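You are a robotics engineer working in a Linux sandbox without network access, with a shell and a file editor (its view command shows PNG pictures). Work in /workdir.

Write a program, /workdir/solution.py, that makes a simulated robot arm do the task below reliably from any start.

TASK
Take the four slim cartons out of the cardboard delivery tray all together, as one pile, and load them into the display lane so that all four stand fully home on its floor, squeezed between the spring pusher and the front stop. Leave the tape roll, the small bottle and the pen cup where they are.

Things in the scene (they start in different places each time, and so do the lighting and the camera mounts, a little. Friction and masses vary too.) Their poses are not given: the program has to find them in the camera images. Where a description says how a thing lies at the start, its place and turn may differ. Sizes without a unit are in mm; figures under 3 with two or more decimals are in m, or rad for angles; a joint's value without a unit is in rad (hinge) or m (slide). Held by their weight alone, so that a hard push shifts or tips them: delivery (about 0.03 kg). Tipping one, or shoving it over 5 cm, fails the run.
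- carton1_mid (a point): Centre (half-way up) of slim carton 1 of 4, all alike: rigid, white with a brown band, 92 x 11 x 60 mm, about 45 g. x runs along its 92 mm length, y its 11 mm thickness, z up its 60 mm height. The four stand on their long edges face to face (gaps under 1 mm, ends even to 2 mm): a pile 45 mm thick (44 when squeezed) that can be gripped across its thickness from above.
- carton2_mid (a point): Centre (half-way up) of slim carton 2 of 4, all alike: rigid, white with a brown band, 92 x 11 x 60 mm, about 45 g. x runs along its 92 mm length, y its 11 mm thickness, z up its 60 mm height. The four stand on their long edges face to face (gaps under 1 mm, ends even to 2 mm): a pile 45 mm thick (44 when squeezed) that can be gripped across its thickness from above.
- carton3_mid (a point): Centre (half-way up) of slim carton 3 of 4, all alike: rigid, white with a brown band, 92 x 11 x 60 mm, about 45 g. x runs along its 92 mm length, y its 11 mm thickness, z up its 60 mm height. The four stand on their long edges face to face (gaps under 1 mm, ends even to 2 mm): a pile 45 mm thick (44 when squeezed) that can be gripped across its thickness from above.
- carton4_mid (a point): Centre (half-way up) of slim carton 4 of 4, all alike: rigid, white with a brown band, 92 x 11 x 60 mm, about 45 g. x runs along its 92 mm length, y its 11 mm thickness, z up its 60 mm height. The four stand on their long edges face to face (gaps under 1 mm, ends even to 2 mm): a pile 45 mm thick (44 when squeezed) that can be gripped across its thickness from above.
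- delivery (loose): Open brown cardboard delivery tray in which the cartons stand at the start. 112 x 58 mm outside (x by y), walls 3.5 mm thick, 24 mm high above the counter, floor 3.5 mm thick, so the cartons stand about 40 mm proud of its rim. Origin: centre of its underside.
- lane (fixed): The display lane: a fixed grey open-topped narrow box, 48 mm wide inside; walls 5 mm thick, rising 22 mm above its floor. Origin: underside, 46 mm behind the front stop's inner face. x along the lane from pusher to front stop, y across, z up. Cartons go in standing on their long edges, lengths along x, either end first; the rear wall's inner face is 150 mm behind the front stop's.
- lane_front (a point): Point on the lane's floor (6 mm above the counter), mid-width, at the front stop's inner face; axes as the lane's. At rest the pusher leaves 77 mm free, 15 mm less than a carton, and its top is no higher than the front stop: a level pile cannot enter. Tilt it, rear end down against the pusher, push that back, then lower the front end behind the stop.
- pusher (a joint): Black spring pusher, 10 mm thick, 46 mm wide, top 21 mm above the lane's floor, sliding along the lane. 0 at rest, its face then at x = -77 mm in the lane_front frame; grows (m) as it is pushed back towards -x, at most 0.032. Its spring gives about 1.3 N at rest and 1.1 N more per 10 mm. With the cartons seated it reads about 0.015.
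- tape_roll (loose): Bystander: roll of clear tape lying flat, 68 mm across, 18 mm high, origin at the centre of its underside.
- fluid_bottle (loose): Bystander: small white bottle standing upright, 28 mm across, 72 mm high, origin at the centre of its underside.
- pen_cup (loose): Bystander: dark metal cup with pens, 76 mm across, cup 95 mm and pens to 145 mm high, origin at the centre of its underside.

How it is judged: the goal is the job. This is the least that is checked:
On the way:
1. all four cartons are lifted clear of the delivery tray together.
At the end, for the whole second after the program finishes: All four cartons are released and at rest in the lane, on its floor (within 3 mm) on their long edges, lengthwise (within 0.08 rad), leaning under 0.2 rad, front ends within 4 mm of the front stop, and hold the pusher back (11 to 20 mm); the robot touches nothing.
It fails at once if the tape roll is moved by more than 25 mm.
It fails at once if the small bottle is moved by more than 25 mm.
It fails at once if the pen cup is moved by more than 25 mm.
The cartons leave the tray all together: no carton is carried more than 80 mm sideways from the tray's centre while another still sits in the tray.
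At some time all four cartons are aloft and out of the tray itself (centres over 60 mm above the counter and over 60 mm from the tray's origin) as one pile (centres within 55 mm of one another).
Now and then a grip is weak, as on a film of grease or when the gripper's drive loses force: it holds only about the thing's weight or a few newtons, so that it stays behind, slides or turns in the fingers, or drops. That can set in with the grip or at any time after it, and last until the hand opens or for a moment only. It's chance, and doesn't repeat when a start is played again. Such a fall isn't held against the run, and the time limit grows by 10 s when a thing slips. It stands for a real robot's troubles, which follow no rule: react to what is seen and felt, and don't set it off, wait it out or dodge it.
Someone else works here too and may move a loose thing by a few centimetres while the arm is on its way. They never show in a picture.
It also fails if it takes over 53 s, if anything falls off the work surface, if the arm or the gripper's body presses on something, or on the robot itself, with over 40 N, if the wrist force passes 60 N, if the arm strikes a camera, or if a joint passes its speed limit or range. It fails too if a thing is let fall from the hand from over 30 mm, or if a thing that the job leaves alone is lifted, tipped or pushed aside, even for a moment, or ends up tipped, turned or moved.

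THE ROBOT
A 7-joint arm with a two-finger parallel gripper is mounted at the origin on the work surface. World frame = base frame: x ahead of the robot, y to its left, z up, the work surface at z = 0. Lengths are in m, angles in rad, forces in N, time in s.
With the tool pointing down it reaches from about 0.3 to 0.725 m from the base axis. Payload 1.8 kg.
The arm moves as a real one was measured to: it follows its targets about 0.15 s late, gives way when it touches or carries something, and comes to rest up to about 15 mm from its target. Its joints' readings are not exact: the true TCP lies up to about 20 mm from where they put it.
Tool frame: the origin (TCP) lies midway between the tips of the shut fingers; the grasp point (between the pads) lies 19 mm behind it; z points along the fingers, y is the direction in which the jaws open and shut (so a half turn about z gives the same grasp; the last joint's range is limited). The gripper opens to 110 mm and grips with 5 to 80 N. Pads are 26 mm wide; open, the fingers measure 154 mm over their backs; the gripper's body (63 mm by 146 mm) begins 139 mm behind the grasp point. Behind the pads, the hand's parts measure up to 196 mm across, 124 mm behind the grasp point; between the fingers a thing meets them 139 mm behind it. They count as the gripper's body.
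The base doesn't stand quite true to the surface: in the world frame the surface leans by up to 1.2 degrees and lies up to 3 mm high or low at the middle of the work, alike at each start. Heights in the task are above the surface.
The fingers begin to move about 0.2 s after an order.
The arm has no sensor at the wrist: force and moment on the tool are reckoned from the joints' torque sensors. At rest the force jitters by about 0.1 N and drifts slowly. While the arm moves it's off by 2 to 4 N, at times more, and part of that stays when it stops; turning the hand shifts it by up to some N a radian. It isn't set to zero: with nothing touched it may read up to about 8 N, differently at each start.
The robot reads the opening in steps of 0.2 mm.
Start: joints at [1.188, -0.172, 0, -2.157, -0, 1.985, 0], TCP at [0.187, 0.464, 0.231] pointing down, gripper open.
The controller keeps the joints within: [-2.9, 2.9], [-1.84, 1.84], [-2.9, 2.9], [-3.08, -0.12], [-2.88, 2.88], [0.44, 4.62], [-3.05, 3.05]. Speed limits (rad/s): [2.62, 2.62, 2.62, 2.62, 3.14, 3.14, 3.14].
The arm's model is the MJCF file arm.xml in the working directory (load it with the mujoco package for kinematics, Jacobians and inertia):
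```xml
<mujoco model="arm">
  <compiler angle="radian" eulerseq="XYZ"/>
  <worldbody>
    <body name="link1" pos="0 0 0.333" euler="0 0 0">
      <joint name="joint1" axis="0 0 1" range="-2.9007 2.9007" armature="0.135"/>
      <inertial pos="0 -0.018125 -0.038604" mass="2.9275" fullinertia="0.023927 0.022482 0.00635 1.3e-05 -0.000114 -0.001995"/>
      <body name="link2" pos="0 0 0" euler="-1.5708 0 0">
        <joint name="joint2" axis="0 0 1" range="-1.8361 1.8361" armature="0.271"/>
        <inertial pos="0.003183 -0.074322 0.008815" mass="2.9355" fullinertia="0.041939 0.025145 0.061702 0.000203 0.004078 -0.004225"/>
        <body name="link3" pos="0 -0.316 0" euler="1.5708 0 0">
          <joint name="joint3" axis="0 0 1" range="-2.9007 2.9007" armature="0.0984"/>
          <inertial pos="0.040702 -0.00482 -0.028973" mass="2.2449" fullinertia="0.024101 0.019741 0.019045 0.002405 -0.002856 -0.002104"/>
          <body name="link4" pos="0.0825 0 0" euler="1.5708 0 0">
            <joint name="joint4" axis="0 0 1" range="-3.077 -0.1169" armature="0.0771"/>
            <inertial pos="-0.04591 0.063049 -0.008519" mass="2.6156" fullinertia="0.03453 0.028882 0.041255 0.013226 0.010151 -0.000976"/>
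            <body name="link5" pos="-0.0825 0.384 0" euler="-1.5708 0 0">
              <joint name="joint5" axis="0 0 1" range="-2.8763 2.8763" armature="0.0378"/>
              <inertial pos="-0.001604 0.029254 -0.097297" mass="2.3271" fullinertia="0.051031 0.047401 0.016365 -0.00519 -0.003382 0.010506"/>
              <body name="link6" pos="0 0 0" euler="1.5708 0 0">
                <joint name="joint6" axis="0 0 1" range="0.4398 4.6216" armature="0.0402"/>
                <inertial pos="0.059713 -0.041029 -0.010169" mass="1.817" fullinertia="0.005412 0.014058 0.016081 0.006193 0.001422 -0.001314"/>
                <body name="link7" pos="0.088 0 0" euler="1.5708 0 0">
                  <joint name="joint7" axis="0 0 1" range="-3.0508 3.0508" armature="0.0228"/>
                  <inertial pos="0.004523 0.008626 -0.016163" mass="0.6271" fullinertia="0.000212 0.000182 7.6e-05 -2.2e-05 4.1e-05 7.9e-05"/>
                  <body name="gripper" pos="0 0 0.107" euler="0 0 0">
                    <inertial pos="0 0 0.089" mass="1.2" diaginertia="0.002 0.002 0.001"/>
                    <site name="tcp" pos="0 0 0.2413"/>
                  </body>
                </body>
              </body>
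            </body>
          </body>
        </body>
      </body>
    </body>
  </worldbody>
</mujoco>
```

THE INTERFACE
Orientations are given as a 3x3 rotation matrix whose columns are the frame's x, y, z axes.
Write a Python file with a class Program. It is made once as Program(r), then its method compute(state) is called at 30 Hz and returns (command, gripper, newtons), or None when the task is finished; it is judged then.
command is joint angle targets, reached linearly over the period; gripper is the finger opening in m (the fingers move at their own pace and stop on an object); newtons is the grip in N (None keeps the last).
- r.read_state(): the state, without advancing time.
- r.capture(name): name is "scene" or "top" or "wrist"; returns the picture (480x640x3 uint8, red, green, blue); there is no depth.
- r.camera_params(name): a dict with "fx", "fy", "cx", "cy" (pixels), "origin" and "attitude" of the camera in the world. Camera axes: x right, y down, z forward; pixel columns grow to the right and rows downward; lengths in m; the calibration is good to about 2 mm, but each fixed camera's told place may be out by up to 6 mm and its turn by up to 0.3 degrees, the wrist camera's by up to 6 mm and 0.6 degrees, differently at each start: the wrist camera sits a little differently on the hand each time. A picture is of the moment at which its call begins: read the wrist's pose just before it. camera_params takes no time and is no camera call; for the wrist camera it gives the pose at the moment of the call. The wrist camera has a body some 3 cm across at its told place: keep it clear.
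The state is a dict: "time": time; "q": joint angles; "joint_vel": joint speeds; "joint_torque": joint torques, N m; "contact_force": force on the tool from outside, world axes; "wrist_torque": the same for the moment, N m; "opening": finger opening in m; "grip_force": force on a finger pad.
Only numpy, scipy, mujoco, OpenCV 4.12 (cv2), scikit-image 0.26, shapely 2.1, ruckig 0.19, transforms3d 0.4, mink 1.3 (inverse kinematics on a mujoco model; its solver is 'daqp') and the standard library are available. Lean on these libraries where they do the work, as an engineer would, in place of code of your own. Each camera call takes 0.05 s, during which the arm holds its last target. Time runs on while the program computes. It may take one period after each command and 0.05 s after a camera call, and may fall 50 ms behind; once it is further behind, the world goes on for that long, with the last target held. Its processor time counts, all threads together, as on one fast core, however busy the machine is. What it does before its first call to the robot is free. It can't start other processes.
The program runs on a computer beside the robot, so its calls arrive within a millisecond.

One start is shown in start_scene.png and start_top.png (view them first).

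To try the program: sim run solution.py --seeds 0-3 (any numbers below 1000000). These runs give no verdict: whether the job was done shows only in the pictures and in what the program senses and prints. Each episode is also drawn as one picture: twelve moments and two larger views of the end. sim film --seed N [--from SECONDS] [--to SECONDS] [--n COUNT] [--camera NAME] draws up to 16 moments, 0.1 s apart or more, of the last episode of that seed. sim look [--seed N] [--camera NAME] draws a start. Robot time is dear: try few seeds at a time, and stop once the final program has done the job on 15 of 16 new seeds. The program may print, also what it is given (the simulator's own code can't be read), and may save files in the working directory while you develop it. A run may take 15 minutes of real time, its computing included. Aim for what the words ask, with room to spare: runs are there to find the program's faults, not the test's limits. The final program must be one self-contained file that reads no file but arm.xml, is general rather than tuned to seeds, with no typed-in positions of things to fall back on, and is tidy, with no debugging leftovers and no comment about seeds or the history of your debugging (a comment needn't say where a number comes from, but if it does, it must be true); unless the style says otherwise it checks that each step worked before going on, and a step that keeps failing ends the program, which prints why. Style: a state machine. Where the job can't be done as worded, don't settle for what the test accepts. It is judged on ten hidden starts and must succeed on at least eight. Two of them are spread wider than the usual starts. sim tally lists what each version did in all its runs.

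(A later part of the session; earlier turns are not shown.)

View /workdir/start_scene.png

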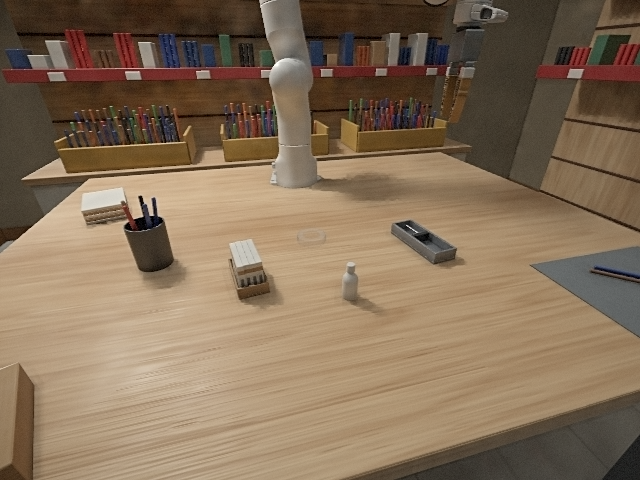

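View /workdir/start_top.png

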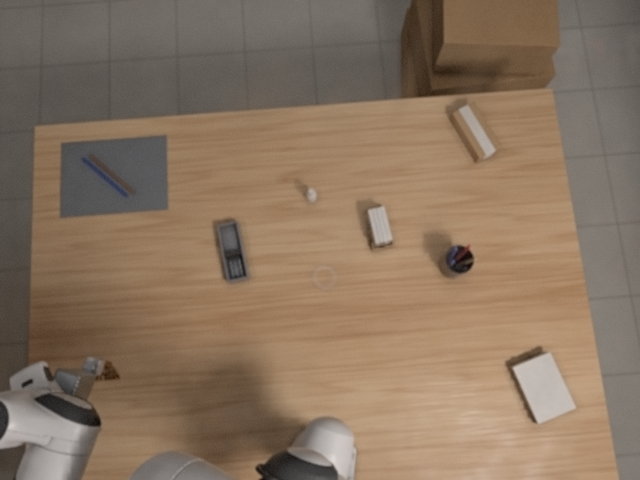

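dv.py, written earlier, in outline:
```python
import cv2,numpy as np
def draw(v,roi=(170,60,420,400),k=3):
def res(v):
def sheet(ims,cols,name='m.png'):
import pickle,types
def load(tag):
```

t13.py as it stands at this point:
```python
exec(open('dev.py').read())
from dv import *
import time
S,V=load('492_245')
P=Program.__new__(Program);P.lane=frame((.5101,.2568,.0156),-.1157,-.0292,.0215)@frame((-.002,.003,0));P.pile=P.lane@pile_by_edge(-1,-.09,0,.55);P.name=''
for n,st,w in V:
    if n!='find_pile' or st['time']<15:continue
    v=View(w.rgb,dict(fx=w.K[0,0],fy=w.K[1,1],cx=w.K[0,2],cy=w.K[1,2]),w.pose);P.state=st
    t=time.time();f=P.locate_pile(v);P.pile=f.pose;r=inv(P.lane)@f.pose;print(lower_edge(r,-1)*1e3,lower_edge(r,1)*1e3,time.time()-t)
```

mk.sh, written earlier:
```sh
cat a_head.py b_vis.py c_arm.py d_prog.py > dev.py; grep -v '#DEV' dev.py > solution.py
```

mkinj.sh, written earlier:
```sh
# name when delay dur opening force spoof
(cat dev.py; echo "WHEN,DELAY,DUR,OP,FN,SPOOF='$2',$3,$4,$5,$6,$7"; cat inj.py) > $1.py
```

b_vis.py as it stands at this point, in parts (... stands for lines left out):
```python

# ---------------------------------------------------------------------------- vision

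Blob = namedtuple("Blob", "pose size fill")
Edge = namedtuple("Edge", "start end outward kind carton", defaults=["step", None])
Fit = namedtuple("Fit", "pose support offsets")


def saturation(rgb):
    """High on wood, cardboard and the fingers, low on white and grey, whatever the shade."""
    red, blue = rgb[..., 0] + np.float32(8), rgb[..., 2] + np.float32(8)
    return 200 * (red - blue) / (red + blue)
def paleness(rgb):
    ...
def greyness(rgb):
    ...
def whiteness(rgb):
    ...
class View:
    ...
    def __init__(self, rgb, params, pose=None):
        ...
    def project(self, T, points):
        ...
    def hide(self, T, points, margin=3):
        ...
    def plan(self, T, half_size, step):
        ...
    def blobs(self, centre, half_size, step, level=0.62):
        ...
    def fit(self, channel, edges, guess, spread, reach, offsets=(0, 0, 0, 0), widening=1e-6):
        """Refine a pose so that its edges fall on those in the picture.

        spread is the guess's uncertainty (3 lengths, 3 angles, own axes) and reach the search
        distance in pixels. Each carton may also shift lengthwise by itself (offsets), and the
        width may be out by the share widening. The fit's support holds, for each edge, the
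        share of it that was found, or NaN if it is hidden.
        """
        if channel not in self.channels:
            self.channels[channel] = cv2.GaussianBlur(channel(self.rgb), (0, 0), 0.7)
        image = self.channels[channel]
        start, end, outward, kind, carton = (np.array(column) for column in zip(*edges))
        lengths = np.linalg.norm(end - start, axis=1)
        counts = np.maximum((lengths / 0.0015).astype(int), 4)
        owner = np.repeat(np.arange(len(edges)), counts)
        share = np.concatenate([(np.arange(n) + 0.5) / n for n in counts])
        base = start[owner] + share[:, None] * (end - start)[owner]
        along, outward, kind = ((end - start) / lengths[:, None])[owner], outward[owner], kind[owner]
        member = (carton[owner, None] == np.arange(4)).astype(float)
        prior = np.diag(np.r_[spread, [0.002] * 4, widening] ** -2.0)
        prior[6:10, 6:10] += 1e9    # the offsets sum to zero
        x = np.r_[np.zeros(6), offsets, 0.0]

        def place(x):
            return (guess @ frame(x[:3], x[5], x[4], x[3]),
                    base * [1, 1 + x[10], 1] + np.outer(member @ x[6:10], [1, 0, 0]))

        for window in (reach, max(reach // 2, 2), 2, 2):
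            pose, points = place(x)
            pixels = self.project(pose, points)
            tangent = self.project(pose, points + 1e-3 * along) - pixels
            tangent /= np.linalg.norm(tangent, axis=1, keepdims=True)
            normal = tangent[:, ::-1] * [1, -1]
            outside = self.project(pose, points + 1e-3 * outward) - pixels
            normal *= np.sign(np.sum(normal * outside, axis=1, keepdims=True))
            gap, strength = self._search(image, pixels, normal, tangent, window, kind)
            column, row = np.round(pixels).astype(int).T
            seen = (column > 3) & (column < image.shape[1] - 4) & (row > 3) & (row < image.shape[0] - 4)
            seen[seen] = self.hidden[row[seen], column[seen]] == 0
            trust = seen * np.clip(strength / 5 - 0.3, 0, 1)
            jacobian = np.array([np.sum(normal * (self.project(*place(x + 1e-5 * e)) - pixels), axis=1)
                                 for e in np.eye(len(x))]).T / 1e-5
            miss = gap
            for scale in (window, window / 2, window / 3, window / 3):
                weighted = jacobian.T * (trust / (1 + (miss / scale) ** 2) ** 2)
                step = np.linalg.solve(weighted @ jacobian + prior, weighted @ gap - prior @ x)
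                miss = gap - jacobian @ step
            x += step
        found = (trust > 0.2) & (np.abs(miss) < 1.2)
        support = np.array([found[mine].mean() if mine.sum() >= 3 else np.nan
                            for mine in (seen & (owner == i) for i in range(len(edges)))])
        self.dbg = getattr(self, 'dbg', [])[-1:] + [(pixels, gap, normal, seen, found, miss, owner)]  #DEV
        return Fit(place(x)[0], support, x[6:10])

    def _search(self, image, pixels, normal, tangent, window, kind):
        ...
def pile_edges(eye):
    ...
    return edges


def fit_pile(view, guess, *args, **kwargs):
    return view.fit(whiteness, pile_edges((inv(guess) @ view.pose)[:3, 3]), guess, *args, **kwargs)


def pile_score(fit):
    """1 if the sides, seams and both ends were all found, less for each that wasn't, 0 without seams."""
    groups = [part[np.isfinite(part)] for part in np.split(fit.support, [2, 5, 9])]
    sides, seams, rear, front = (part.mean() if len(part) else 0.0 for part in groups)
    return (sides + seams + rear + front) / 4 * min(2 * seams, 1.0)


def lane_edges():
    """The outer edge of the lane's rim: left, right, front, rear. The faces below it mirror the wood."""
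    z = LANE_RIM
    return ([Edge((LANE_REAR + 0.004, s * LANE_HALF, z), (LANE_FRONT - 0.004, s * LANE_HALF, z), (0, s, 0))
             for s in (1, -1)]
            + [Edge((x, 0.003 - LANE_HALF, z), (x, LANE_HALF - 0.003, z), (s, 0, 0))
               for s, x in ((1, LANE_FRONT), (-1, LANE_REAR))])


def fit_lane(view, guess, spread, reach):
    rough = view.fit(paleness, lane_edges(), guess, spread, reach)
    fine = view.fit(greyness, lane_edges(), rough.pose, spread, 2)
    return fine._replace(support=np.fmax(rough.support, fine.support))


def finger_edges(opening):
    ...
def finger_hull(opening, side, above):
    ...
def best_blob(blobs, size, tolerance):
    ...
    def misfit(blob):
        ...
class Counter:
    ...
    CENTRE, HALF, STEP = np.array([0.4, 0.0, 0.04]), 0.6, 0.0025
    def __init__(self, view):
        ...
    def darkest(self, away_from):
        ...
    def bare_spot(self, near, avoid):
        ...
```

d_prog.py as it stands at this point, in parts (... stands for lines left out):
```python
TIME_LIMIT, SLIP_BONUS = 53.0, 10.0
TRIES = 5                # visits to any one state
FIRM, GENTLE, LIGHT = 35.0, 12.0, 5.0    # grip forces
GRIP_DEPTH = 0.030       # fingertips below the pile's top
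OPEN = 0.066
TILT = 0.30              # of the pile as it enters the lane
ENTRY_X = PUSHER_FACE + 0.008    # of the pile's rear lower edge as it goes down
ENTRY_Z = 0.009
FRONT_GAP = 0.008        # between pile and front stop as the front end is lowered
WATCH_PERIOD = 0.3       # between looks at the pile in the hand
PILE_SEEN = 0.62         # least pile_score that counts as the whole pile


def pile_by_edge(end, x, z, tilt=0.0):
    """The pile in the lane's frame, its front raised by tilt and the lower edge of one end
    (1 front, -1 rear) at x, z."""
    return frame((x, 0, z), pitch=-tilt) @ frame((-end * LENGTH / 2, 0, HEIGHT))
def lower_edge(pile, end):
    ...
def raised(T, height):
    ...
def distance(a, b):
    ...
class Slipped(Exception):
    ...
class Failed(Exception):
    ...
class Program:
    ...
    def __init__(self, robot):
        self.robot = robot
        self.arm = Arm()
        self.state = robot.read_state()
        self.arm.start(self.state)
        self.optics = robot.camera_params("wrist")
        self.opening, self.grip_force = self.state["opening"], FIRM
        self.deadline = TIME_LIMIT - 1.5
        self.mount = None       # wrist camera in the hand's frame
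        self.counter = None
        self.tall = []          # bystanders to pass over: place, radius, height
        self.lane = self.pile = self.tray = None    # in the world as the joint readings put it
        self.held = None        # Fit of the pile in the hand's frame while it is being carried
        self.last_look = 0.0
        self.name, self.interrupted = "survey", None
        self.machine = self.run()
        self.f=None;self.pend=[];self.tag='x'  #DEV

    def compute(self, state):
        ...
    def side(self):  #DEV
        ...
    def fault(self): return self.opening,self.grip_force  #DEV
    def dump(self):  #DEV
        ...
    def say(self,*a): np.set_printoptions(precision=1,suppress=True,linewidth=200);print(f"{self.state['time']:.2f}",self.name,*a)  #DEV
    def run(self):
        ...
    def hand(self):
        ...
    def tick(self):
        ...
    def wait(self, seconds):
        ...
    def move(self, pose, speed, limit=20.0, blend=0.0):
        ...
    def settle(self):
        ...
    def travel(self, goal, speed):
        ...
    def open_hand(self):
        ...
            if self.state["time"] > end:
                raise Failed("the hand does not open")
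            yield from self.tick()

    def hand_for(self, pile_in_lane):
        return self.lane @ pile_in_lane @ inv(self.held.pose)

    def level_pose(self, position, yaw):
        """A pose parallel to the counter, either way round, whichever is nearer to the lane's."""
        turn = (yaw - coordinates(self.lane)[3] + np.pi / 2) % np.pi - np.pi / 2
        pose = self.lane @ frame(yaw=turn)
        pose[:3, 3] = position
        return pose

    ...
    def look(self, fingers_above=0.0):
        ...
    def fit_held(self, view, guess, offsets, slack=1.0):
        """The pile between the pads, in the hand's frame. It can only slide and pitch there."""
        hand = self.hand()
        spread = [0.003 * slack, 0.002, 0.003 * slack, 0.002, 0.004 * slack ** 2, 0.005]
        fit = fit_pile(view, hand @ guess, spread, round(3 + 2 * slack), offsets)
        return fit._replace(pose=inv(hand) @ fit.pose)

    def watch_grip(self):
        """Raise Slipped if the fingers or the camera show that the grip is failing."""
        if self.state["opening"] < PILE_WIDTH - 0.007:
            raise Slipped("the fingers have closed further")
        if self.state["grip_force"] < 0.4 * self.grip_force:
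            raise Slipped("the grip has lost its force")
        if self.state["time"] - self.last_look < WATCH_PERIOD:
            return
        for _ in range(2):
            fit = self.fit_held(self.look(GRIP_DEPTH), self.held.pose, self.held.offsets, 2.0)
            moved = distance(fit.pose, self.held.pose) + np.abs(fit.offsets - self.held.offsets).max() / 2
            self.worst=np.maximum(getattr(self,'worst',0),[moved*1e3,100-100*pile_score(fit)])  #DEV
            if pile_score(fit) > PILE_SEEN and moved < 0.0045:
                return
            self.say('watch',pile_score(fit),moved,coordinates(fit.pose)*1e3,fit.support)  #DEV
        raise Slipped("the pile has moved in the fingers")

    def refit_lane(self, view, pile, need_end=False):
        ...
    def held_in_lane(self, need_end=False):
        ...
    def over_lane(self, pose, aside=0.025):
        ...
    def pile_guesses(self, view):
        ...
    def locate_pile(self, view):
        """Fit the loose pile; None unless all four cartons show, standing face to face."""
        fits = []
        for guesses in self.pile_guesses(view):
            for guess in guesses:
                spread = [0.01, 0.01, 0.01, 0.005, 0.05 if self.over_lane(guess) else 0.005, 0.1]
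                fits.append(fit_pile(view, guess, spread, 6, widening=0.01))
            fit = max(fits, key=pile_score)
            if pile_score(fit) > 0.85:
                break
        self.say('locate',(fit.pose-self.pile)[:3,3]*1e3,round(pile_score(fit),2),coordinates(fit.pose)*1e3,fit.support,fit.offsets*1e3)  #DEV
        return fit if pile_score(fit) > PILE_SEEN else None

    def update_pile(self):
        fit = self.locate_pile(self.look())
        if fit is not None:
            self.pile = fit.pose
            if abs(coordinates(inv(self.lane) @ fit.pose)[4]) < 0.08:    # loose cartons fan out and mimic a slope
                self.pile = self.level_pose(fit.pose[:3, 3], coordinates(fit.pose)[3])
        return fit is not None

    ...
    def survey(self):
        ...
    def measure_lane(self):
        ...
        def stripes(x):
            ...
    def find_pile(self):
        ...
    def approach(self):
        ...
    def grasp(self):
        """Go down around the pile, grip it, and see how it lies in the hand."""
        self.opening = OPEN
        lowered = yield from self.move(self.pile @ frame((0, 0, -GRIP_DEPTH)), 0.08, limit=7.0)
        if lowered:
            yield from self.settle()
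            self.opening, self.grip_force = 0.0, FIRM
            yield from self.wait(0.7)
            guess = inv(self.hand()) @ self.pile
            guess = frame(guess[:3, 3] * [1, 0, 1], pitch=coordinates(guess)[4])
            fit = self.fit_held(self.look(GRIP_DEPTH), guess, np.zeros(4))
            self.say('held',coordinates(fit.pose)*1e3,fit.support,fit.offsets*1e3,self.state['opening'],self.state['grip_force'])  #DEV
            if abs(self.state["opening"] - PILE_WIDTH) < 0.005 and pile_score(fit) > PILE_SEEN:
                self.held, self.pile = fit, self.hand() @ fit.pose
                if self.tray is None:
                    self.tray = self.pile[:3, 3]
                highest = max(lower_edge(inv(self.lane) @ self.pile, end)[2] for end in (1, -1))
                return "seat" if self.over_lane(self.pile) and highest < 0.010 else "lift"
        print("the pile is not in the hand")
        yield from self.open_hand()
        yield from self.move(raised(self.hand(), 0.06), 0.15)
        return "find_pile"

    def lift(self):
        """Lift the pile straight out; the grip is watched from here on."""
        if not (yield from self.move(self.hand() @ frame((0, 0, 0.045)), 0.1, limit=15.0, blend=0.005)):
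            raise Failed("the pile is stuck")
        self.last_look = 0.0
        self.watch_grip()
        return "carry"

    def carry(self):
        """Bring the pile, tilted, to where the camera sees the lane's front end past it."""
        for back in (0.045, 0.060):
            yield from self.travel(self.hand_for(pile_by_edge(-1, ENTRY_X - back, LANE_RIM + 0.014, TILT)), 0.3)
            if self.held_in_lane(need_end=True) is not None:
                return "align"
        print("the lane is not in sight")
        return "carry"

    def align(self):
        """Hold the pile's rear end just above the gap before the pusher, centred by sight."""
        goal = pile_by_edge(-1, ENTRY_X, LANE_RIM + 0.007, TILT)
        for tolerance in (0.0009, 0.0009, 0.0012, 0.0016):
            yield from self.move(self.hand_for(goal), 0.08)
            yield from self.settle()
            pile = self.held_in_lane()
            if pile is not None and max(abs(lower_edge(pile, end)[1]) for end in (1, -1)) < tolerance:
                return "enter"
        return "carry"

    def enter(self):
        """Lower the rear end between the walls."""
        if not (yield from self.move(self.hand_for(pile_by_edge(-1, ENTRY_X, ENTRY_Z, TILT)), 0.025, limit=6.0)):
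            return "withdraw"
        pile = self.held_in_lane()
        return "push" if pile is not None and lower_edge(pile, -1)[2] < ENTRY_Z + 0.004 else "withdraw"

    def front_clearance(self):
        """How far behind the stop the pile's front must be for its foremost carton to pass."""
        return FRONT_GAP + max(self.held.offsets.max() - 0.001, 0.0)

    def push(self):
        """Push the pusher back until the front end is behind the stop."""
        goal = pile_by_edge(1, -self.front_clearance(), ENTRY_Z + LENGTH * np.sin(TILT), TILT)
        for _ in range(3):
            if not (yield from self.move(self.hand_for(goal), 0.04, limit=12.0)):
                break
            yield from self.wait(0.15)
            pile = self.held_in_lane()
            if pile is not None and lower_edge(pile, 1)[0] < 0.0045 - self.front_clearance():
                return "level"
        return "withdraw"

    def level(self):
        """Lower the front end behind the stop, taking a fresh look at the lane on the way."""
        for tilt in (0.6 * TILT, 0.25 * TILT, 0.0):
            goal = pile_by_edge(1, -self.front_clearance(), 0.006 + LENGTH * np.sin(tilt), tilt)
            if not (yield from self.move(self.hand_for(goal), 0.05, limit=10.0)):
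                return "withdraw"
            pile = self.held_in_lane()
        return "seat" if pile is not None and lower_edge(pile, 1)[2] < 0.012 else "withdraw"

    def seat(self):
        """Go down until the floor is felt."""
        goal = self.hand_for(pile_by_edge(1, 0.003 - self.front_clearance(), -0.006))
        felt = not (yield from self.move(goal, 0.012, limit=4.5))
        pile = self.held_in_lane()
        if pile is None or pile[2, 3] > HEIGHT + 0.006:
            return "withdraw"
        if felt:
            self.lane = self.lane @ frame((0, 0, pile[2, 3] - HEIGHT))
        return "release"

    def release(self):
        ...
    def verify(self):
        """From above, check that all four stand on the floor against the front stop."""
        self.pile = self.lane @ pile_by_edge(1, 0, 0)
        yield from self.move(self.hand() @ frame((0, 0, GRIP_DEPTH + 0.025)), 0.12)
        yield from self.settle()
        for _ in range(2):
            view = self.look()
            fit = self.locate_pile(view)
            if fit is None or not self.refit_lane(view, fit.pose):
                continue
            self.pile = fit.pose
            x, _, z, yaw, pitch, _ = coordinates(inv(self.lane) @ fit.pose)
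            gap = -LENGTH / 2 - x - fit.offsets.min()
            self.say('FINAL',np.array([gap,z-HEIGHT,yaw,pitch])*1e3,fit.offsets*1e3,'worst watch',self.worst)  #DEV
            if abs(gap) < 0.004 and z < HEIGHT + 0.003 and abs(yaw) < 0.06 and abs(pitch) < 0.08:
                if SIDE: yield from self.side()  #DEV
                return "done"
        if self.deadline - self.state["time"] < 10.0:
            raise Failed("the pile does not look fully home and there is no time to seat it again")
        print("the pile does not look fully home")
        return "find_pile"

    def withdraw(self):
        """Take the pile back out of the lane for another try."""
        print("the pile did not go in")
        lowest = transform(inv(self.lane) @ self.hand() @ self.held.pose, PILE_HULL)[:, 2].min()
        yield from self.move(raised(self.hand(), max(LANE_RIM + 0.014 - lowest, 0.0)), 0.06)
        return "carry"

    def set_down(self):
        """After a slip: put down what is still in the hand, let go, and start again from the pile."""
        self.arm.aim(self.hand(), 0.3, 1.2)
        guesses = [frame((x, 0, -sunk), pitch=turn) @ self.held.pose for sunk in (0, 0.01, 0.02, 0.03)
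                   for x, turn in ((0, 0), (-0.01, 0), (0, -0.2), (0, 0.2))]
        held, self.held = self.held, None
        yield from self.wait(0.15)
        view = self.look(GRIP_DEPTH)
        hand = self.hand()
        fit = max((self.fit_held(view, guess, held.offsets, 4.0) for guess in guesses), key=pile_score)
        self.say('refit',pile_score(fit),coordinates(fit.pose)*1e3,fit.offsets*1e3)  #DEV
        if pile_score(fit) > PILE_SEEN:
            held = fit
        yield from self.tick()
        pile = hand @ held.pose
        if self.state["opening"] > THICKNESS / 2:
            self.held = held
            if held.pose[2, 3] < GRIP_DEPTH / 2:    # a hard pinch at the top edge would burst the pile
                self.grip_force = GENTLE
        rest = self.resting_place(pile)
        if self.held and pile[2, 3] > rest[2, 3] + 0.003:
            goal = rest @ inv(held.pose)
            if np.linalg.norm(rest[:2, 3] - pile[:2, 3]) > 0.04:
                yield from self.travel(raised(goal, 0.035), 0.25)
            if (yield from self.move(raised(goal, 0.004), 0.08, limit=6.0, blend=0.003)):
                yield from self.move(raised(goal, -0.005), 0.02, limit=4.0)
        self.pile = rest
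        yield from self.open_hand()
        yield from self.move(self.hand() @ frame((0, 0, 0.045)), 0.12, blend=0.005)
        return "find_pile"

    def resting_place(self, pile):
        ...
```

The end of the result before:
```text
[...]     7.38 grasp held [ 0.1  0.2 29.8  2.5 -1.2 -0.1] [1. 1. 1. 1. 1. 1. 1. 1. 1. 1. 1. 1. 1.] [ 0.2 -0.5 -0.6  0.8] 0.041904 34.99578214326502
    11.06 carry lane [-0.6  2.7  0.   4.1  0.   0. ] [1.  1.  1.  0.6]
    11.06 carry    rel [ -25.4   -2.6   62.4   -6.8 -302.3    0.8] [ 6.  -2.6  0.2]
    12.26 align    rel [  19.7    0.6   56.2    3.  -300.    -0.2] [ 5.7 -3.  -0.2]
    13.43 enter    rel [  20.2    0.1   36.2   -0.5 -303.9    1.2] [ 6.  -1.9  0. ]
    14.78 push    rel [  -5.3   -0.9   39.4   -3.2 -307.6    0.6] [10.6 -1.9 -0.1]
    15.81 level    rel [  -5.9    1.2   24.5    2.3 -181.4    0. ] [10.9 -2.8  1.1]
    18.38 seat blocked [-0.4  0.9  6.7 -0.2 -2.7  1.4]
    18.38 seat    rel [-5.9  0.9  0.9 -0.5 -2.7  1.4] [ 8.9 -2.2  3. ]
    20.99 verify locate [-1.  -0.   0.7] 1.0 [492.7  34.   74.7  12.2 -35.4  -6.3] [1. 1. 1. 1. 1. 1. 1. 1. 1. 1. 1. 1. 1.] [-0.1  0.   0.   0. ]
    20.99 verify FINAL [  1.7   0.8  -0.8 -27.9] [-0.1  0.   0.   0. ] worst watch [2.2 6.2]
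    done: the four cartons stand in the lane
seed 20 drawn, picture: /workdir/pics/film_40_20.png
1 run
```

```bash
cd /workdir; python - <<'E'
s=open('b_vis.py').read()
s=s.replace('"pose support offsets")','"pose support offsets widening")').replace("support, x[6:10])","support, x[6:10], x[10])")
i=s.index('def pile_score');j=s.index('def lane_edges')
s=s[:i]+'''def pile_score(fit):
    """1 if the sides, seams and both ends were all found, less for each that wasn't, and 0
    without seams. A fit that needs the pile narrower than four cartons is marked down."""
    groups = [part[np.isfinite(part)] for part in np.split(fit.support, [2, 5, 9])]
    sides, seams, rear, front = (part.mean() if len(part) else 0.0 for part in groups)
    return (0.1 * sides + 0.3 * (seams + rear + front)) * min(2 * seams, 1.0) + 5 * min(fit.widening + 0.005, 0.0)


def find_strays(fit, refit):
    """Look further along for each carton whose ends were missed; refit(pose, offsets) fits again."""
    for carton in range(4):
        if (fit.support[[5 + carton, 9 + carton]] < 0.5).any():
            shifts = np.outer([-0.012, -0.008, -0.004, 0.004, 0.008, 0.012], np.arange(4) == carton)
            fit = max([fit] + [refit(fit.pose, fit.offsets + shift) for shift in shifts], key=pile_score)
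    return fit


'''+s[j:]
open('b_vis.py','w').write(s)
s=open('d_prog.py').read()
i=s.index('        fits = []\n');j=s.index("        self.say('locate'")
s=s[:i]+'''        def refit(guess, offsets):
            spread = [0.01, 0.01, 0.01, 0.005, 0.05 if self.over_lane(guess) else 0.005, 0.1]
            return fit_pile(view, guess, spread, 6, offsets, widening=0.01)

        fit = None
        for guesses in self.pile_guesses(view):
            fit = max([refit(guess, self.offsets) for guess in guesses] + ([fit] if fit else []), key=pile_score)
            if pile_score(fit) > 0.5:
                fit = find_strays(fit, refit)
            if pile_score(fit) > PILE_SURE:
                break
'''+s[j:]
s=s.replace("round(pile_score(fit),2),coord","round(pile_score(fit),2),round(fit.widening,3),coord")
s=s.replace("PILE_SEEN = 0.62         # least pile_score that counts as the whole pile","PILE_SEEN, PILE_SURE = 0.62, 0.89    # pile_score that counts as the pile, and that ends a search")
s=s.replace("            self.pile = fit.pose\n            if abs(coord","            self.pile, self.offsets = fit.pose, fit.offsets\n            if abs(coord")
s=s.replace("        self.last_look = 0.0\n        self.name","        self.offsets = np.zeros(4)    # of the loose cartons along the pile\n        self.last_look, self.withdrawals = 0.0, 0\n        self.name")
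s=s.replace('''    def watch_grip(self):''','''    def search_held(self, view, guess, offsets):
        """The pile between the pads when it may have slid or turned far from the guess."""
        guesses = [frame((x, 0, z), pitch=turn) @ guess for z in (0, -0.01, -0.02, -0.03)
                   for x, turn in ((0, 0), (-0.01, 0), (0.01, 0), (0, -0.2), (0, 0.2))]
        fit = max((self.fit_held(view, guess, offsets, 4.0) for guess in guesses), key=pile_score)
        return find_strays(fit, lambda pose, shifted: self.fit_held(view, pose, shifted, 2.0))

    def watch_grip(self):''')
s=s.replace("moved < 0.0045","moved < 0.006")
s=s.replace('''            fit = self.fit_held(self.look(GRIP_DEPTH), guess, np.zeros(4))
''','''            view = self.look(GRIP_DEPTH)
            fit = self.fit_held(view, guess, self.offsets, 4.0 if self.over_lane(self.pile) else 1.0)
            if pile_score(fit) < PILE_SURE:
                other = self.search_held(view, guess, self.offsets)
                fit = other if pile_score(other) > pile_score(fit) + 0.05 else fit
''')
s=s.replace('''        guesses = [frame((x, 0, -sunk), pitch=turn) @ self.held.pose for sunk in (0, 0.01, 0.02, 0.03)
                   for x, turn in ((0, 0), (-0.01, 0), (0, -0.2), (0, 0.2))]
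''','').replace("fit = max((self.fit_held(view, guess, held.offsets, 4.0) for guess in guesses), key=pile_score)","fit = self.search_held(view, held.pose, held.offsets)")
s=s.replace('''        self.pile = self.lane @ pile_by_edge(1, 0, 0)
''','''        self.pile, self.offsets = self.lane @ pile_by_edge(1, 0, 0), np.zeros(4)
''')
s=s.replace('''    def level_pose(self''','''    def by_rear(self, x, z):
        """The tilted pile in the lane's frame, the lower edge of its rearmost carton at x, z."""
        return pile_by_edge(-1, x, z, TILT) @ frame((-self.held.offsets.min(), 0, 0))

    def by_front(self, x, z, tilt):
        """The pile in the lane's frame, its foremost carton ending at x and its lowest point at z."""
        z += (LENGTH + np.ptp(self.held.offsets)) * np.sin(tilt)
        return pile_by_edge(1, x, z, tilt) @ frame((-self.held.offsets.max(), 0, 0))

    def entry_x(self):
        """Further from the pusher after each try that failed."""
        return ENTRY_X + 0.003 * min(self.withdrawals, 3)

    def front_gap(self):
        """Smaller for a pile with uneven ends, which takes up more of the pusher's travel."""
        return np.clip(2 * FRONT_GAP - np.ptp(self.held.offsets), FRONT_GAP / 2, FRONT_GAP)

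    def level_pose(self''')
s=s.replace("pile_by_edge(-1, ENTRY_X - back, LANE_RIM + 0.014, TILT)","self.by_rear(ENTRY_X - back, LANE_RIM + 0.014)")
s=s.replace("pile_by_edge(-1, ENTRY_X, LANE_RIM + 0.007, TILT)","self.by_rear(self.entry_x(), LANE_RIM + 0.007)")
s=s.replace('''        if not (yield from self.move(self.hand_for(pile_by_edge(-1, ENTRY_X, ENTRY_Z, TILT)), 0.025, limit=6.0)):''','''        goal = self.by_rear(self.entry_x(), ENTRY_Z)
        if not (yield from self.move(self.hand_for(goal), 0.025, limit=6.0)):''')
s=s.replace("lower_edge(pile, -1)[2] < ENTRY_Z + 0.004","pile[2, 3] < goal[2, 3] + 0.004")
i=s.index('    def front_clearance');j=s.index("    def push(")
s=s[:i]+s[j:]
s=s.replace("pile_by_edge(1, -self.front_clearance(), ENTRY_Z + LENGTH * np.sin(TILT), TILT)","self.by_front(-self.front_gap(), ENTRY_Z, TILT)")
s=s.replace("lower_edge(pile, 1)[0] < 0.0045 - self.front_clearance()","lower_edge(pile, 1)[0] + self.held.offsets.max() < -0.4 * self.front_gap()")
s=s.replace("pile_by_edge(1, -self.front_clearance(), 0.006 + LENGTH * np.sin(tilt), tilt)","self.by_front(-self.front_gap(), 0.006, tilt)")
s=s.replace("pile_by_edge(1, 0.003 - self.front_clearance(), -0.006)","self.by_front(-0.6 * self.front_gap(), -0.006, 0.0)")
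s=s.replace('''        print("the pile did not go in")
''','''        print("the pile did not go in")
        self.withdrawals += 1
''')
open('d_prog.py','w').write(s)
E
cat > t13.py <<'E'
exec(open('dev.py').read())
from dv import *
import time
for tag,L,t0,G in (('492_245',[510.1,256.8,15.6,-115.7,-29.2,21.5],15,[467.5,262.2,90.9,-130.2,-400.8,27.3]),('476_247',[488.6,246.5,15.8,-323.4,-36.1,11.4],20,[445.1,262.,89.3,-328.3,-354.6,14.]),('573_72',[587.5,67.7,15.5,-304.,-30.3,5.1],3,[593.3,-124.5,76.,-64.6,-30.8,-2.8]),('631_-160',[652.,-178.1,16.7,-104.1,-6.7,-10.9],14,[606.4,-173.8,96.1,-110.3,-394.6,-7.9])):
  S,V=load(tag);F=lambda a:frame(np.array(a[:3])*1e-3,*np.array(a[3:])*1e-3);print(tag)
  P=Program.__new__(Program);P.lane=F(L);P.pile=F(G);P.offsets=np.zeros(4)
  for n,st,w in V:
    if n not in('find_pile','approach','grasp') or st['time']<t0:continue
    v=View(w.rgb,dict(fx=w.K[0,0],fy=w.K[1,1],cx=w.K[0,2],cy=w.K[1,2]),w.pose);P.state=st;P.name=n;P.hand=lambda:w.hand
    v.hide(w.hand,BODY_HULL,8)
    for s in(1,-1):v.hide(w.hand,finger_hull(st['opening'],s,.03*(n=='grasp')),2)
    t=time.time()
    if n=='grasp':
        for f in (P.fit_held(v,frame((0,0,.03)),P.offsets,4.),P.search_held(v,frame((0,0,.03)),P.offsets)):P.say(round(pile_score(f),2),coordinates(f.pose)*1e3,f.offsets*1e3,f.support)
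    else: f=P.locate_pile(v);P.pile=f.pose;P.offsets=f.offsets
    if time.time()-t>.1:print('   t',round(time.time()-t,2))
E
sh mk.sh; python t13.py | cut -c1-200
```

```text
492_245
17.47 find_pile locate [-0.2 -0.2  1.9] 1.0 0.002 [ 467.3  262.    92.8 -133.  -419.9   28. ] [1. 1. 1. 1. 1. 1. 1. 1. 1. 1. 1. 1. 1.] [ 0.  -0.1  0.   0. ]
18.68 approach locate [-5.3  3.8 -1.4] 0.99 0.001 [ 461.9  265.8   91.4 -135.7 -426.7   28.5] [1.  0.9 1.  1.  1.  1.  1.  1.  1.  1.  1.  1.  1. ] [ 0.2 -0.  -0.1 -0. ]
19.43 approach locate [ 1.6 -0.  -2. ] 1.0 0.005 [ 463.5  265.8   89.4 -125.4 -394.4   24.2] [1. 1. 1. 1. 1. 1. 1. 1. 1. 1. 1. 1. 1.] [ 0.  -0.1 -0.1  0.2]
21.41 grasp 0.79 [-3.2 -0.7 18.8 -0.1 -2.5 -0. ] [ 5.5 -2.  -1.9 -1.5] [0.9 1.  1.  1.  1.  nan 1.  1.  1.  1.  0.  0.2 0. ]
21.41 grasp 1.0 [ -6.5  -0.6  18.   -3.4 -29.4  -0. ] [-0.1 -0.2  0.1  0.2] [1.  0.9 1.  1.  1.  1.  1.  1.  1.  1.  1.  1.  1. ]
   t 0.12
31.62 find_pile locate [-12.9  -1.2  -2. ] 1.0 0.002 [ 450.6  264.6   87.4 -122.6 -304.2   22.5] [1. 1. 1. 1. 1. 1. 1. 1. 1. 1. 1. 1. 1.] [ 0.   0.1 -0.  -0.1]
   t 0.13
32.71 approach locate [-3.5  2.6 -0.2] 1.0 0.007 [ 447.1  267.2   87.2 -124.9 -313.7   22.8] [1. 1. 1. 1. 1. 1. 1. 1. 1. 1. 1. 1. 1.] [ 0.2  0.1 -0.1 -0.1]
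33.59 approach locate [ 1.8 -0.8 -0. ] 1.0 0.001 [ 448.9  266.4   87.2 -120.6 -299.4   21.2] [1. 1. 1. 1. 1. 1. 1. 1. 1. 1. 1. 1. 1.] [ 0.1  0.  -0.1 -0.1]
34.34 approach locate [-1.6  1.2 -1.4] 1.0 0.007 [ 447.3  267.5   85.7 -118.9 -292.6   20.5] [1. 1. 1. 1. 1. 1. 1. 1. 1. 1. 1. 1. 1.] [ 0.  0. -0. -0.]
36.39 grasp 1.0 [-1.8 -0.7 28.7 -0.7 21.  -0. ] [ 0.1  0.  -0.1 -0.1] [1. 1. 1. 1. 1. 1. 1. 1. 1. 1. 1. 1. 1.]
36.39 grasp 1.0 [-1.8 -0.7 28.7 -0.7 21.  -0. ] [ 0.1  0.  -0.1 -0.1] [1. 1. 1. 1. 1. 1. 1. 1. 1. 1. 1. 1. 1.]
   t 0.11
476_247
21.34 find_pile locate [-0.1 -0.1  0.6] 1.0 0.003 [ 445.   261.9   89.9 -329.2 -361.2   14.1] [1. 1. 1. 1. 1. 1. 1. 1. 1. 1. 1. 1. 1.] [ 0.3  0.1 -0.1 -0.2]
22.52 approach locate [-4.4  3.5 -2.1] 1.0 0.006 [ 440.7  265.4   87.7 -326.2 -363.3   12.4] [1. 1. 1. 1. 1. 1. 1. 1. 1. 1. 1. 1. 1.] [ 0.3  0.1 -0.1 -0.2]
23.21 approach locate [ 1.3 -0.4 -0. ] 1.0 0.002 [ 441.9  265.    87.7 -322.3 -346.1   11.3] [1. 1. 1. 1. 1. 1. 1. 1. 1. 1. 1. 1. 1.] [ 0.2  0.  -0.1 -0.1]
24.26 approach locate [-0.8  0.4 -1.2] 1.0 0.006 [ 441.1  265.4   86.5 -322.7 -345.3   11.6] [1. 1. 1. 1. 1. 1. 1. 1. 1. 1. 1. 1. 1.] [ 0.2  0.  -0.  -0.1]
26.31 grasp 0.97 [-0.5 -0.9 29.3 -0.8  7.1  0.1] [ 4.  -1.3 -1.3 -1.4] [1.  0.5 1.  1.  1.  nan 1.  1.  1.  1.  1.  1.  1. ]
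26.31 grasp 1.0 [-1.8 -0.9 29.7 -2.6 -2.7  0.5] [ 0.3  0.  -0.  -0.2] [ 1.  1.  1.  1.  1. nan  1.  1.  1.  1.  1.  1.  1.]
   t 0.11
573_72
3.85 find_pile locate [ 0. -0.  0.] 1.0 0.016 [ 593.3 -124.5   76.   -64.6  -31.    -3.4] [1. 1. 1. 1. 1. 1. 1. 1. 1. 1. 1. 1. 1.] [-0.7  0.7  0.  -0. ]
5.33 approach locate [-1.5  1.  -2.6] 1.0 0.021 [ 591.9 -123.5   73.5  -63.8  -32.9   -3.9] [1. 1. 1. 1. 1. 1. 1. 1. 1. 1. 1. 1. 1.] [-0.9  0.5  0.1  0.3]
7.45 grasp 1.0 [-1.   0.5 30.   0.1  5.3 -0.1] [-1.1  0.5  0.2  0.4] [1. 1. 1. 1. 1. 1. 1. 1. 1. 1. 1. 1. 1.]
7.45 grasp 1.0 [-1.   0.5 30.   0.1  5.3 -0.1] [-1.1  0.5  0.2  0.4] [1. 1. 1. 1. 1. 1. 1. 1. 1. 1. 1. 1. 1.]
   t 0.12
10.83 find_pile locate [4.2 0.2 3. ] 0.99 0.003 [ 596.  -123.3   76.5  -86.7  -32.9   -4.8] [1.  1.  1.  1.  0.9 1.  1.  1.  1.  1.  1.  1.  1. ] [-7.8  3.2  2.   2.5]
12.18 approach locate [-1.4  1.7 -2.5] 0.99 0.007 [ 594.7 -121.5   74.   -86.4  -33.7   -5.9] [1.  1.  1.  1.  0.9 1.  1.  1.  1.  1.  1.  1.  1. ] [-8.   3.   2.2  2.8]
14.23 grasp 0.99 [-4.   0.4 29.4 -1.7 -4.2 -0.2] [-8.2  3.   2.6  2.6] [1.  0.9 1.  1.  1.  1.  1.  1.  1.  1.  1.  1.  1. ]
14.23 grasp 1.0 [-3.9  0.3 29.8 -2.4 -8.8  0.2] [-8.3  3.1  2.6  2.5] [1. 1. 1. 1. 1. 1. 1. 1. 1. 1. 1. 1. 1.]
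   t 0.11
631_-160
14.92 find_pile locate [ 0.1 -0.2  2.1] 1.0 0.009 [ 606.5 -174.    98.2 -111.5 -411.6   -7.3] [1. 1. 1. 1. 1. 1. 1. 1. 1. 1. 1. 1. 1.] [-0.2  0.2 -0.  -0. ]
16.17 approach locate [-3.1  2.  -2.3] 0.98 0.018 [ 603.4 -172.    95.9 -115.9 -405.1   -5.1] [1.  1.  1.  1.  1.  1.  1.  1.  1.  1.  1.  1.  0.8] [ 0.1  0.3 -0.1 -0.3]
18.38 grasp 0.99 [-2.   0.2 24.7  2.3 78.4 -0.3] [ 0.   0.2 -0.  -0.2] [1.  0.8 1.  1.  1.  1.  1.  1.  1.  1.  1.  1.  1. ]
18.38 grasp 0.99 [-2.   0.1 25.3  0.  60.9 -0.3] [ 0.1  0.2 -0.1 -0.3] [1.  0.8 1.  1.  1.  1.  1.  1.  1.  1.  1.  1.  1. ]
   t 0.12
29.60 find_pile locate [  0.9  -1.5 -11. ] 0.94 -0.011 [ 604.3 -173.5   85.  -118.6 -173.6   -5.7] [1.  1.  1.  1.  1.  1.  1.  1.  1.  1.  1.  0.6 1. ] [ 0.1  0.  -0.  -0.1]
30.62 approach locate [ 0.3  1.4 -3.2] 0.99 -0.008 [ 604.6 -172.1   81.7 -116.1  -95.8   -7.8] [1. 1. 1. 1. 1. 1. 1. 1. 1. 1. 1. 1. 1.] [ 0.   0.2 -0.1 -0.2]
32.70 grasp 0.97 [-1.3  0.2 28.1  3.  -6.8 -0.2] [ 0.3 -0.1 -0.1 -0.2] [1.  0.9 1.  1.  1.  0.7 1.  1.  1.  1.  1.  1.  1. ]
32.70 grasp 0.99 [-1.4  0.2 28.   3.1 -6.2 -0.2] [ 0.3 -0.1 -0.1 -0.2] [1.  0.9 1.  1.  1.  1.  1.  1.  1.  1.  1.  1.  1. ]
   t 0.11
```

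```bash
cd /workdir; rm d/v_* d/run_*; python - <<'E'
s=open('d_prog.py').read()
s=s.replace('''                if SIDE: yield''','''                print(f"seen in the lane: {1000 * gap:.1f} mm from the stop, {1000 * (z - HEIGHT):.1f} mm off the floor")
                if SIDE: yield''')
open('d_prog.py','w').write(s)
E
sh mk.sh
sh mkinj.sh f5 lift 0.35 0.15 0.046 50 1
sh mkinj.sh f3 enter 0.3 99 0.04385 5 1
sh mkinj.sh f8 carry 0.9 0.4 0.05 50 0
(sim run f5.py --seeds 18 > o1.txt; sim run f3.py --seeds 21 > o2.txt; sim run f8.py --seeds 22 > o3.txt); cut -c1-190 o[1-3].txt
```

```text
seed 18: ran (29.57 s, 0.2 s of it while the program computed)
  peaks (forces smoothed over 0.04 s; joint_speed as a share of its limit): {'wrist_N': 5.08, 'joint_speed': 0.48}
  printed:
    tag 573_72
    0.03 survey [-0.9 -1.   4.4 -1.4  1.4 -1.4] [1.  1.  0.9 0.8 1.  0.6]
    2.17 measure_lane [ 587.5   67.7   15.5 -304.   -30.3    5.1] [1. 1. 1. 1.]
    3.85 find_pile locate [7.2 1.3 2.6] 0.9 0.012 [ 594.6 -113.1   75.6  -65.8  -31.1   -0.3] [0.  1.  1.  1.  1.  1.  1.  1.  0.4 1.  1.  1.  1. ] [ 0.2 -0.5 -0.5  0.9]
    4.83 approach locate [ -2.6 -10.2  -1.5] 1.0 0.018 [ 592.  -123.3   74.1  -63.1  -32.2   -2.7] [1. 1. 1. 1. 1. 1. 1. 1. 1. 1. 1. 1. 1.] [-0.9  0.6  0.   0.3]
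    5.51 approach locate [-0.1 -0.3 -0.4] 1.0 0.022 [ 591.9 -123.6   73.7  -63.7  -33.8   -3.4] [1. 1. 1. 1. 1. 1. 1. 1. 1. 1. 1. 1. 1.] [-1.   0.5  0.2  0.3]
    7.56 grasp held [-1.   0.4 29.8 -1.1  1.1 -0.2] [1. 1. 1. 1. 1. 1. 1. 1. 1. 1. 1. 1. 1.] [-1.1  0.5  0.3  0.2] 0.042098 34.9869231493642
    INJECT at 7.9582999999999995
    8.31 lift watch 0.6706484962406014 0.014165137477987868 [-3.6  0.3 16.5 -6.2  7.9 -0.1] [0.3 1.  0.9 0.9 0.9 0.  0.  0.  0.4 1.  1.  1.  1. ]
    8.36 lift watch 0.8925689223057643 0.008738131524367063 [-3.3  1.8 22.2 -8.8 -0.9 -0.2] [0.  1.  0.9 0.9 0.8 1.  1.  0.8 1.  1.  1.  1.  1. ]
    slip during lift: the pile has moved in the fingers
    8.36 lift
    8.51 set_down refit 0.6791666666666666 [ -5.4   1.3 -10.2  -2.3  29.3  -0.2] [-0.1 -0.3  0.3  0. ]
    11.00 find_pile locate [-5.7  0.7  3.2] 1.0 0.011 [ 585.2 -122.3   76.3  -76.8  -31.2   -2.7] [1. 1. 1. 1. 1. 1. 1. 1. 1. 1. 1. 1. 1.] [ 0.1 -0.2  0.3 -0.2]
    12.42 approach locate [-1.2  1.3 -2.6] 0.98 0.012 [ 584.  -121.1   73.6  -77.8  -31.7   -1.9] [1.  1.  1.  1.  1.  1.  1.  1.  1.  1.  1.  1.  0.8] [-0.  -0.3  0.5 -0.2]
    14.50 grasp held [-1.1  0.3 29.9 -0.5  2.1 -0.2] [1. 1. 1. 1. 1. 1. 1. 1. 1. 1. 1. 1. 1.] [-0.3 -0.2  0.5 -0. ] 0.042098 34.989589877100116
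    18.28 carry lane [-3.6  3.9  0.   4.5  0.   0. ] [1. 1. 1. 1.]
    18.28 carry    rel [ -22.2   -3.4   64.4   -5.8 -304.6    2. ] [ 3.2 -1.1 -0.9]
    19.52 align    rel [  18.9    0.2   56.1   -0.9 -299.3    0.5] [ 3.  -0.5 -0.6]
    20.68 enter    rel [  20.1    1.5   35.9    1.3 -301.7    3.6] [ 3.4 -0.7 -0.4]
    22.03 push    rel [  -5.2   -0.7   39.    -7.2 -306.1    3.3] [ 6.8 -2.  -0.3]
    23.07 level    rel [  -7.4    2.3   24.5    1.3 -181.8    3.7] [ 6.9 -2.1 -0.5]
    25.60 seat blocked [-0.8  0.8  6.1 -1.4 -1.6  2.6]
    25.60 seat    rel [-6.2  0.7  0.2 -2.8 -1.6  2.6] [ 4.6 -1.4  4.7]
    28.22 verify locate [0.5 0.  0. ] 0.97 0.01 [ 540.8   82.1   74.2 -305.7  -53.2    5.1] [1.  1.  1.  1.  1.  1.  1.  1.  1.  0.6 1.  1.  1. ] [-0.2  0.2  0.1 -0. ]
    28.22 verify FINAL [  1.5   0.   -2.6 -23. ] [-0.2  0.2  0.1 -0. ] worst watch [14.2 32.9]
    seen in the lane: 1.5 mm from the stop, 0.0 mm off the floor
    done: the four cartons stand in the lane
seed 18 drawn, picture: /workdir/pics/film_41_18.png
1 run
seed 21: ran (36.19 s, 0.33 s of it while the program computed)
  peaks (forces smoothed over 0.04 s; joint_speed as a share of its limit): {'wrist_N': 4.64, 'joint_speed': 0.5}
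  printed:
    tag 567_-150
    0.03 survey [ 4.  -0.4  1.1 -0.8 -0.9 -3.5] [1.  1.  0.9 1.  1.  1. ]
    2.53 measure_lane [ 574.4 -165.    15.5 -290.7   -6.2   -5.8] [1. 1. 1. 1.]
    4.62 find_pile locate [  1.6 -12.    2.2] 1.0 0.02 [ 588.6  204.1   75.2 -186.    -6.2   -6.9] [1. 1. 1. 1. 1. 1. 1. 1. 1. 1. 1. 1. 1.] [ 0.5 -0.4 -0.5  0.5]
    6.10 approach locate [-1.6  0.  -4.1] 1.0 0.028 [ 586.9  204.2   71.1 -184.2   -7.6   -6.6] [1. 1. 1. 1. 1. 1. 1. 1. 1. 1. 1. 1. 1.] [ 0.4 -0.5 -0.5  0.6]
    8.18 grasp held [-1.8  0.1 29.6  1.7 -0.2 -0. ] [1.  0.1 1.  1.  1.  1.  1.  1.  1.  1.  1.  1.  1. ] [ 0.3 -0.5 -0.4  0.6] 0.041904 34.996271241107024
    12.32 carry lane [-0.5  1.9  0.  -0.7  0.   0. ] [1.  1.  1.  0.7]
    12.32 carry    rel [ -25.8   -2.5   62.3   -1.3 -298.     0.2] [-1.2 -0.7 -1.1]
    13.63 align    rel [  20.1   -0.3   55.7   -1.8 -297.6   -0.3] [-0.8 -1.1 -1.4]
    INJECT at 13.9833
    14.77 enter    rel [  20.1   -0.4   35.7   -1.8 -301.9    0.3] [-1.  -0.7 -1.2]
    15.72 push watch 0.5690746474028208 0.005536623375619537 [ -2.1   0.1  33.9  13.9 -20.4   0. ] [0.4 0.2 0.6 0.8 1.  0.  0.  0.  0.  1.  1.  1.  1. ]
    15.77 push watch 0.5676857585139319 0.006203406351420259 [ -2.1   0.1  34.9  13.1 -16.7   0. ] [0.4 0.2 0.5 0.8 1.  0.  0.  0.  0.  1.  1.  1.  1. ]
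    slip during push: the pile has moved in the fingers
    15.77 push
    15.92 set_down refit 0.8626057791537667 [  -0.2    0.4   30.5    8.5 -173.5    1.8] [ 0.1 -0.3 -0.2  0.4]
    19.98 find_pile locate [ 23.9 -10.5   0.3] 1.0 0.004 [ 533.7 -153.4   89.9 -290.7 -337.3   -6. ] [1. 1. 1. 1. 1. 1. 1. 1. 1. 1. 1. 1. 1.] [-0.  -0.1  0.   0.1]
    21.14 approach locate [-1.4  3.3 -0.4] 0.96 -0.002 [ 532.3 -150.1   89.5 -292.5 -342.9   -5.9] [1.  0.3 1.  1.  1.  1.  1.  1.  1.  1.  1.  1.  1. ] [-0.1 -0.   0.   0. ]
    23.16 grasp held [-1.8  0.4 29.6  2.4 17.2 -0.2] [0.9 0.2 1.  1.  1.  1.  1.  1.  0.8 1.  1.  1.  1. ] [-0.  -0.1  0.   0.1] 0.041904 34.99907053599145
    24.98 carry lane [ 1.6 -0.3  0.  -2.1  0.   0. ] [1.  1.  1.  0.8]
    24.98 carry    rel [ -28.4    0.5   62.3    2.4 -298.2    0.1] [-1.5 -0.5 -1.7]
    26.29 align    rel [  20.     0.4   55.5   -0.3 -297.8   -0. ] [-1.9 -0.9 -1.7]
    27.43 enter    rel [  19.6   -0.3   35.5   -0.8 -301.7    0.3] [-1.3 -1.2 -1.4]
    28.74 push    rel [  -5.8   -0.2   39.2    1.1 -307.8    0.2] [ 3.1 -2.1 -1.5]
    29.74 level    rel [  -5.7    0.2   24.7   -2.7 -181.2    0.1] [ 3.4 -2.5 -1.1]
    32.23 seat blocked [-0.6  0.9  6.1  0.1 -1.9  0.6]
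    32.23 seat    rel [-5.4  0.8  0.2 -0.3 -1.9  0.6] [ 1.3 -1.2  3.1]
    34.84 verify locate [ 0.7 -0.6  2.5] 0.92 0.001 [ 529.2 -150.7   77.9 -291.6  -22.3   -7. ] [1.  1.  1.  1.  1.  1.  1.  1.  0.8 1.  0.8 0.4 1. ] [-0.2  0.  -0.   0.1]
    34.84 verify FINAL [  0.8   2.5  -4.2 -16.1] [-0.2  0.  -0.   0.1] worst watch [ 6.2 43.2]
    seen in the lane: 0.8 mm from the stop, 2.5 mm off the floor
    done: the four cartons stand in the lane
seed 21 drawn, picture: /workdir/pics/film_42_21.png
1 run
seed 22: ran (16.09 s, 0.68 s of it while the program computed)
  peaks (forces smoothed over 0.04 s; joint_speed as a share of its limit): {'wrist_N': 6.11, 'joint_speed': 0.45}
  printed:
    tag 576_164
    0.03 survey [ 0.4 -0.8 -2.4  1.7  0.1 -1.3] [1.  1.  0.8 1.  1.  1. ]
    1.87 measure_lane [593.5 167.   14.7 106.5 -18.5  -8.2] [1. 1. 1. 1.]
    3.52 find_pile locate [ 7.4 -3.7  4.6] 1.0 0.016 [ 595.3 -102.1   76.8  650.6  -11.8  -17.2] [1. 1. 1. 1. 1. 1. 1. 1. 1. 1. 1. 1. 1.] [ 0.5  0.1 -0.4 -0.1]
    4.84 approach locate [-1.2  0.8 -2.7] 1.0 0.025 [ 594.1 -101.3   74.2  650.9  -13.2  -16.9] [1. 1. 1. 1. 1. 1. 1. 1. 1. 1. 1. 1. 1.] [ 0.4 -0.1 -0.3  0. ]
    6.92 grasp held [-0.7 -0.  30.   1.7  0.7 -0.2] [1. 1. 1. 1. 1. 1. 1. 1. 1. 1. 1. 1. 1.] [ 0.4  0.  -0.4 -0. ] 0.042098 34.996617912430565
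    INJECT at 8.6583
    slip during carry: the grip has lost its force
    8.94 carry
    9.11 set_down refit 0.6509649122807017 [  7.8   0.6 -34.9   9.5   5.   -0.2] [ 4.4  3.4 -4.7 -3.2]
    slip during set_down: the pile has fallen
    9.46 set_down
    9.62 set_down refit 0.32762998215348005 [  4.9   3.8 -60.3   9.  213.4   1.6] [-1.   1.1 -0.9  0.8]
    12.45 find_pile locate [ 18.8 -15.2   9.5] 0.32 0.003 [587.4  24.   78.5 250.1 -17.2 -10.7] [0.  0.9 0.9 0.1 0.1 1.  1.  1.  1.  0.  0.  0.4 0. ] [ 1.9  0.7 -0.7 -1.9]
    13.67 find_pile locate [  1.8   5.4 -12.1] 0.48 0.001 [570.5  44.6  56.9 351.8 -15.8 -12.5] [0.3 0.  0.6 0.3 0.5 1.  0.6 0.8 1.  0.  1.  0.  1. ] [ 1.1  0.2 -0.8 -0.4]
    14.68 find_pile locate [  7.    4.3 -20.3] 0.41 -0.001 [575.7  43.5  48.7 481.9 -14.4 -14.5] [0.3 0.  0.4 0.4 0.3 1.  1.  1.  1.  0.2 1.  0.  1. ] [-1.1 -0.7  0.5  1.3]
    stopped in find_pile: no pile of four standing cartons is in sight
seed 22 drawn, picture: /workdir/pics/film_43_22.png
1 run
```

View /workdir/pics/film_43_22.png

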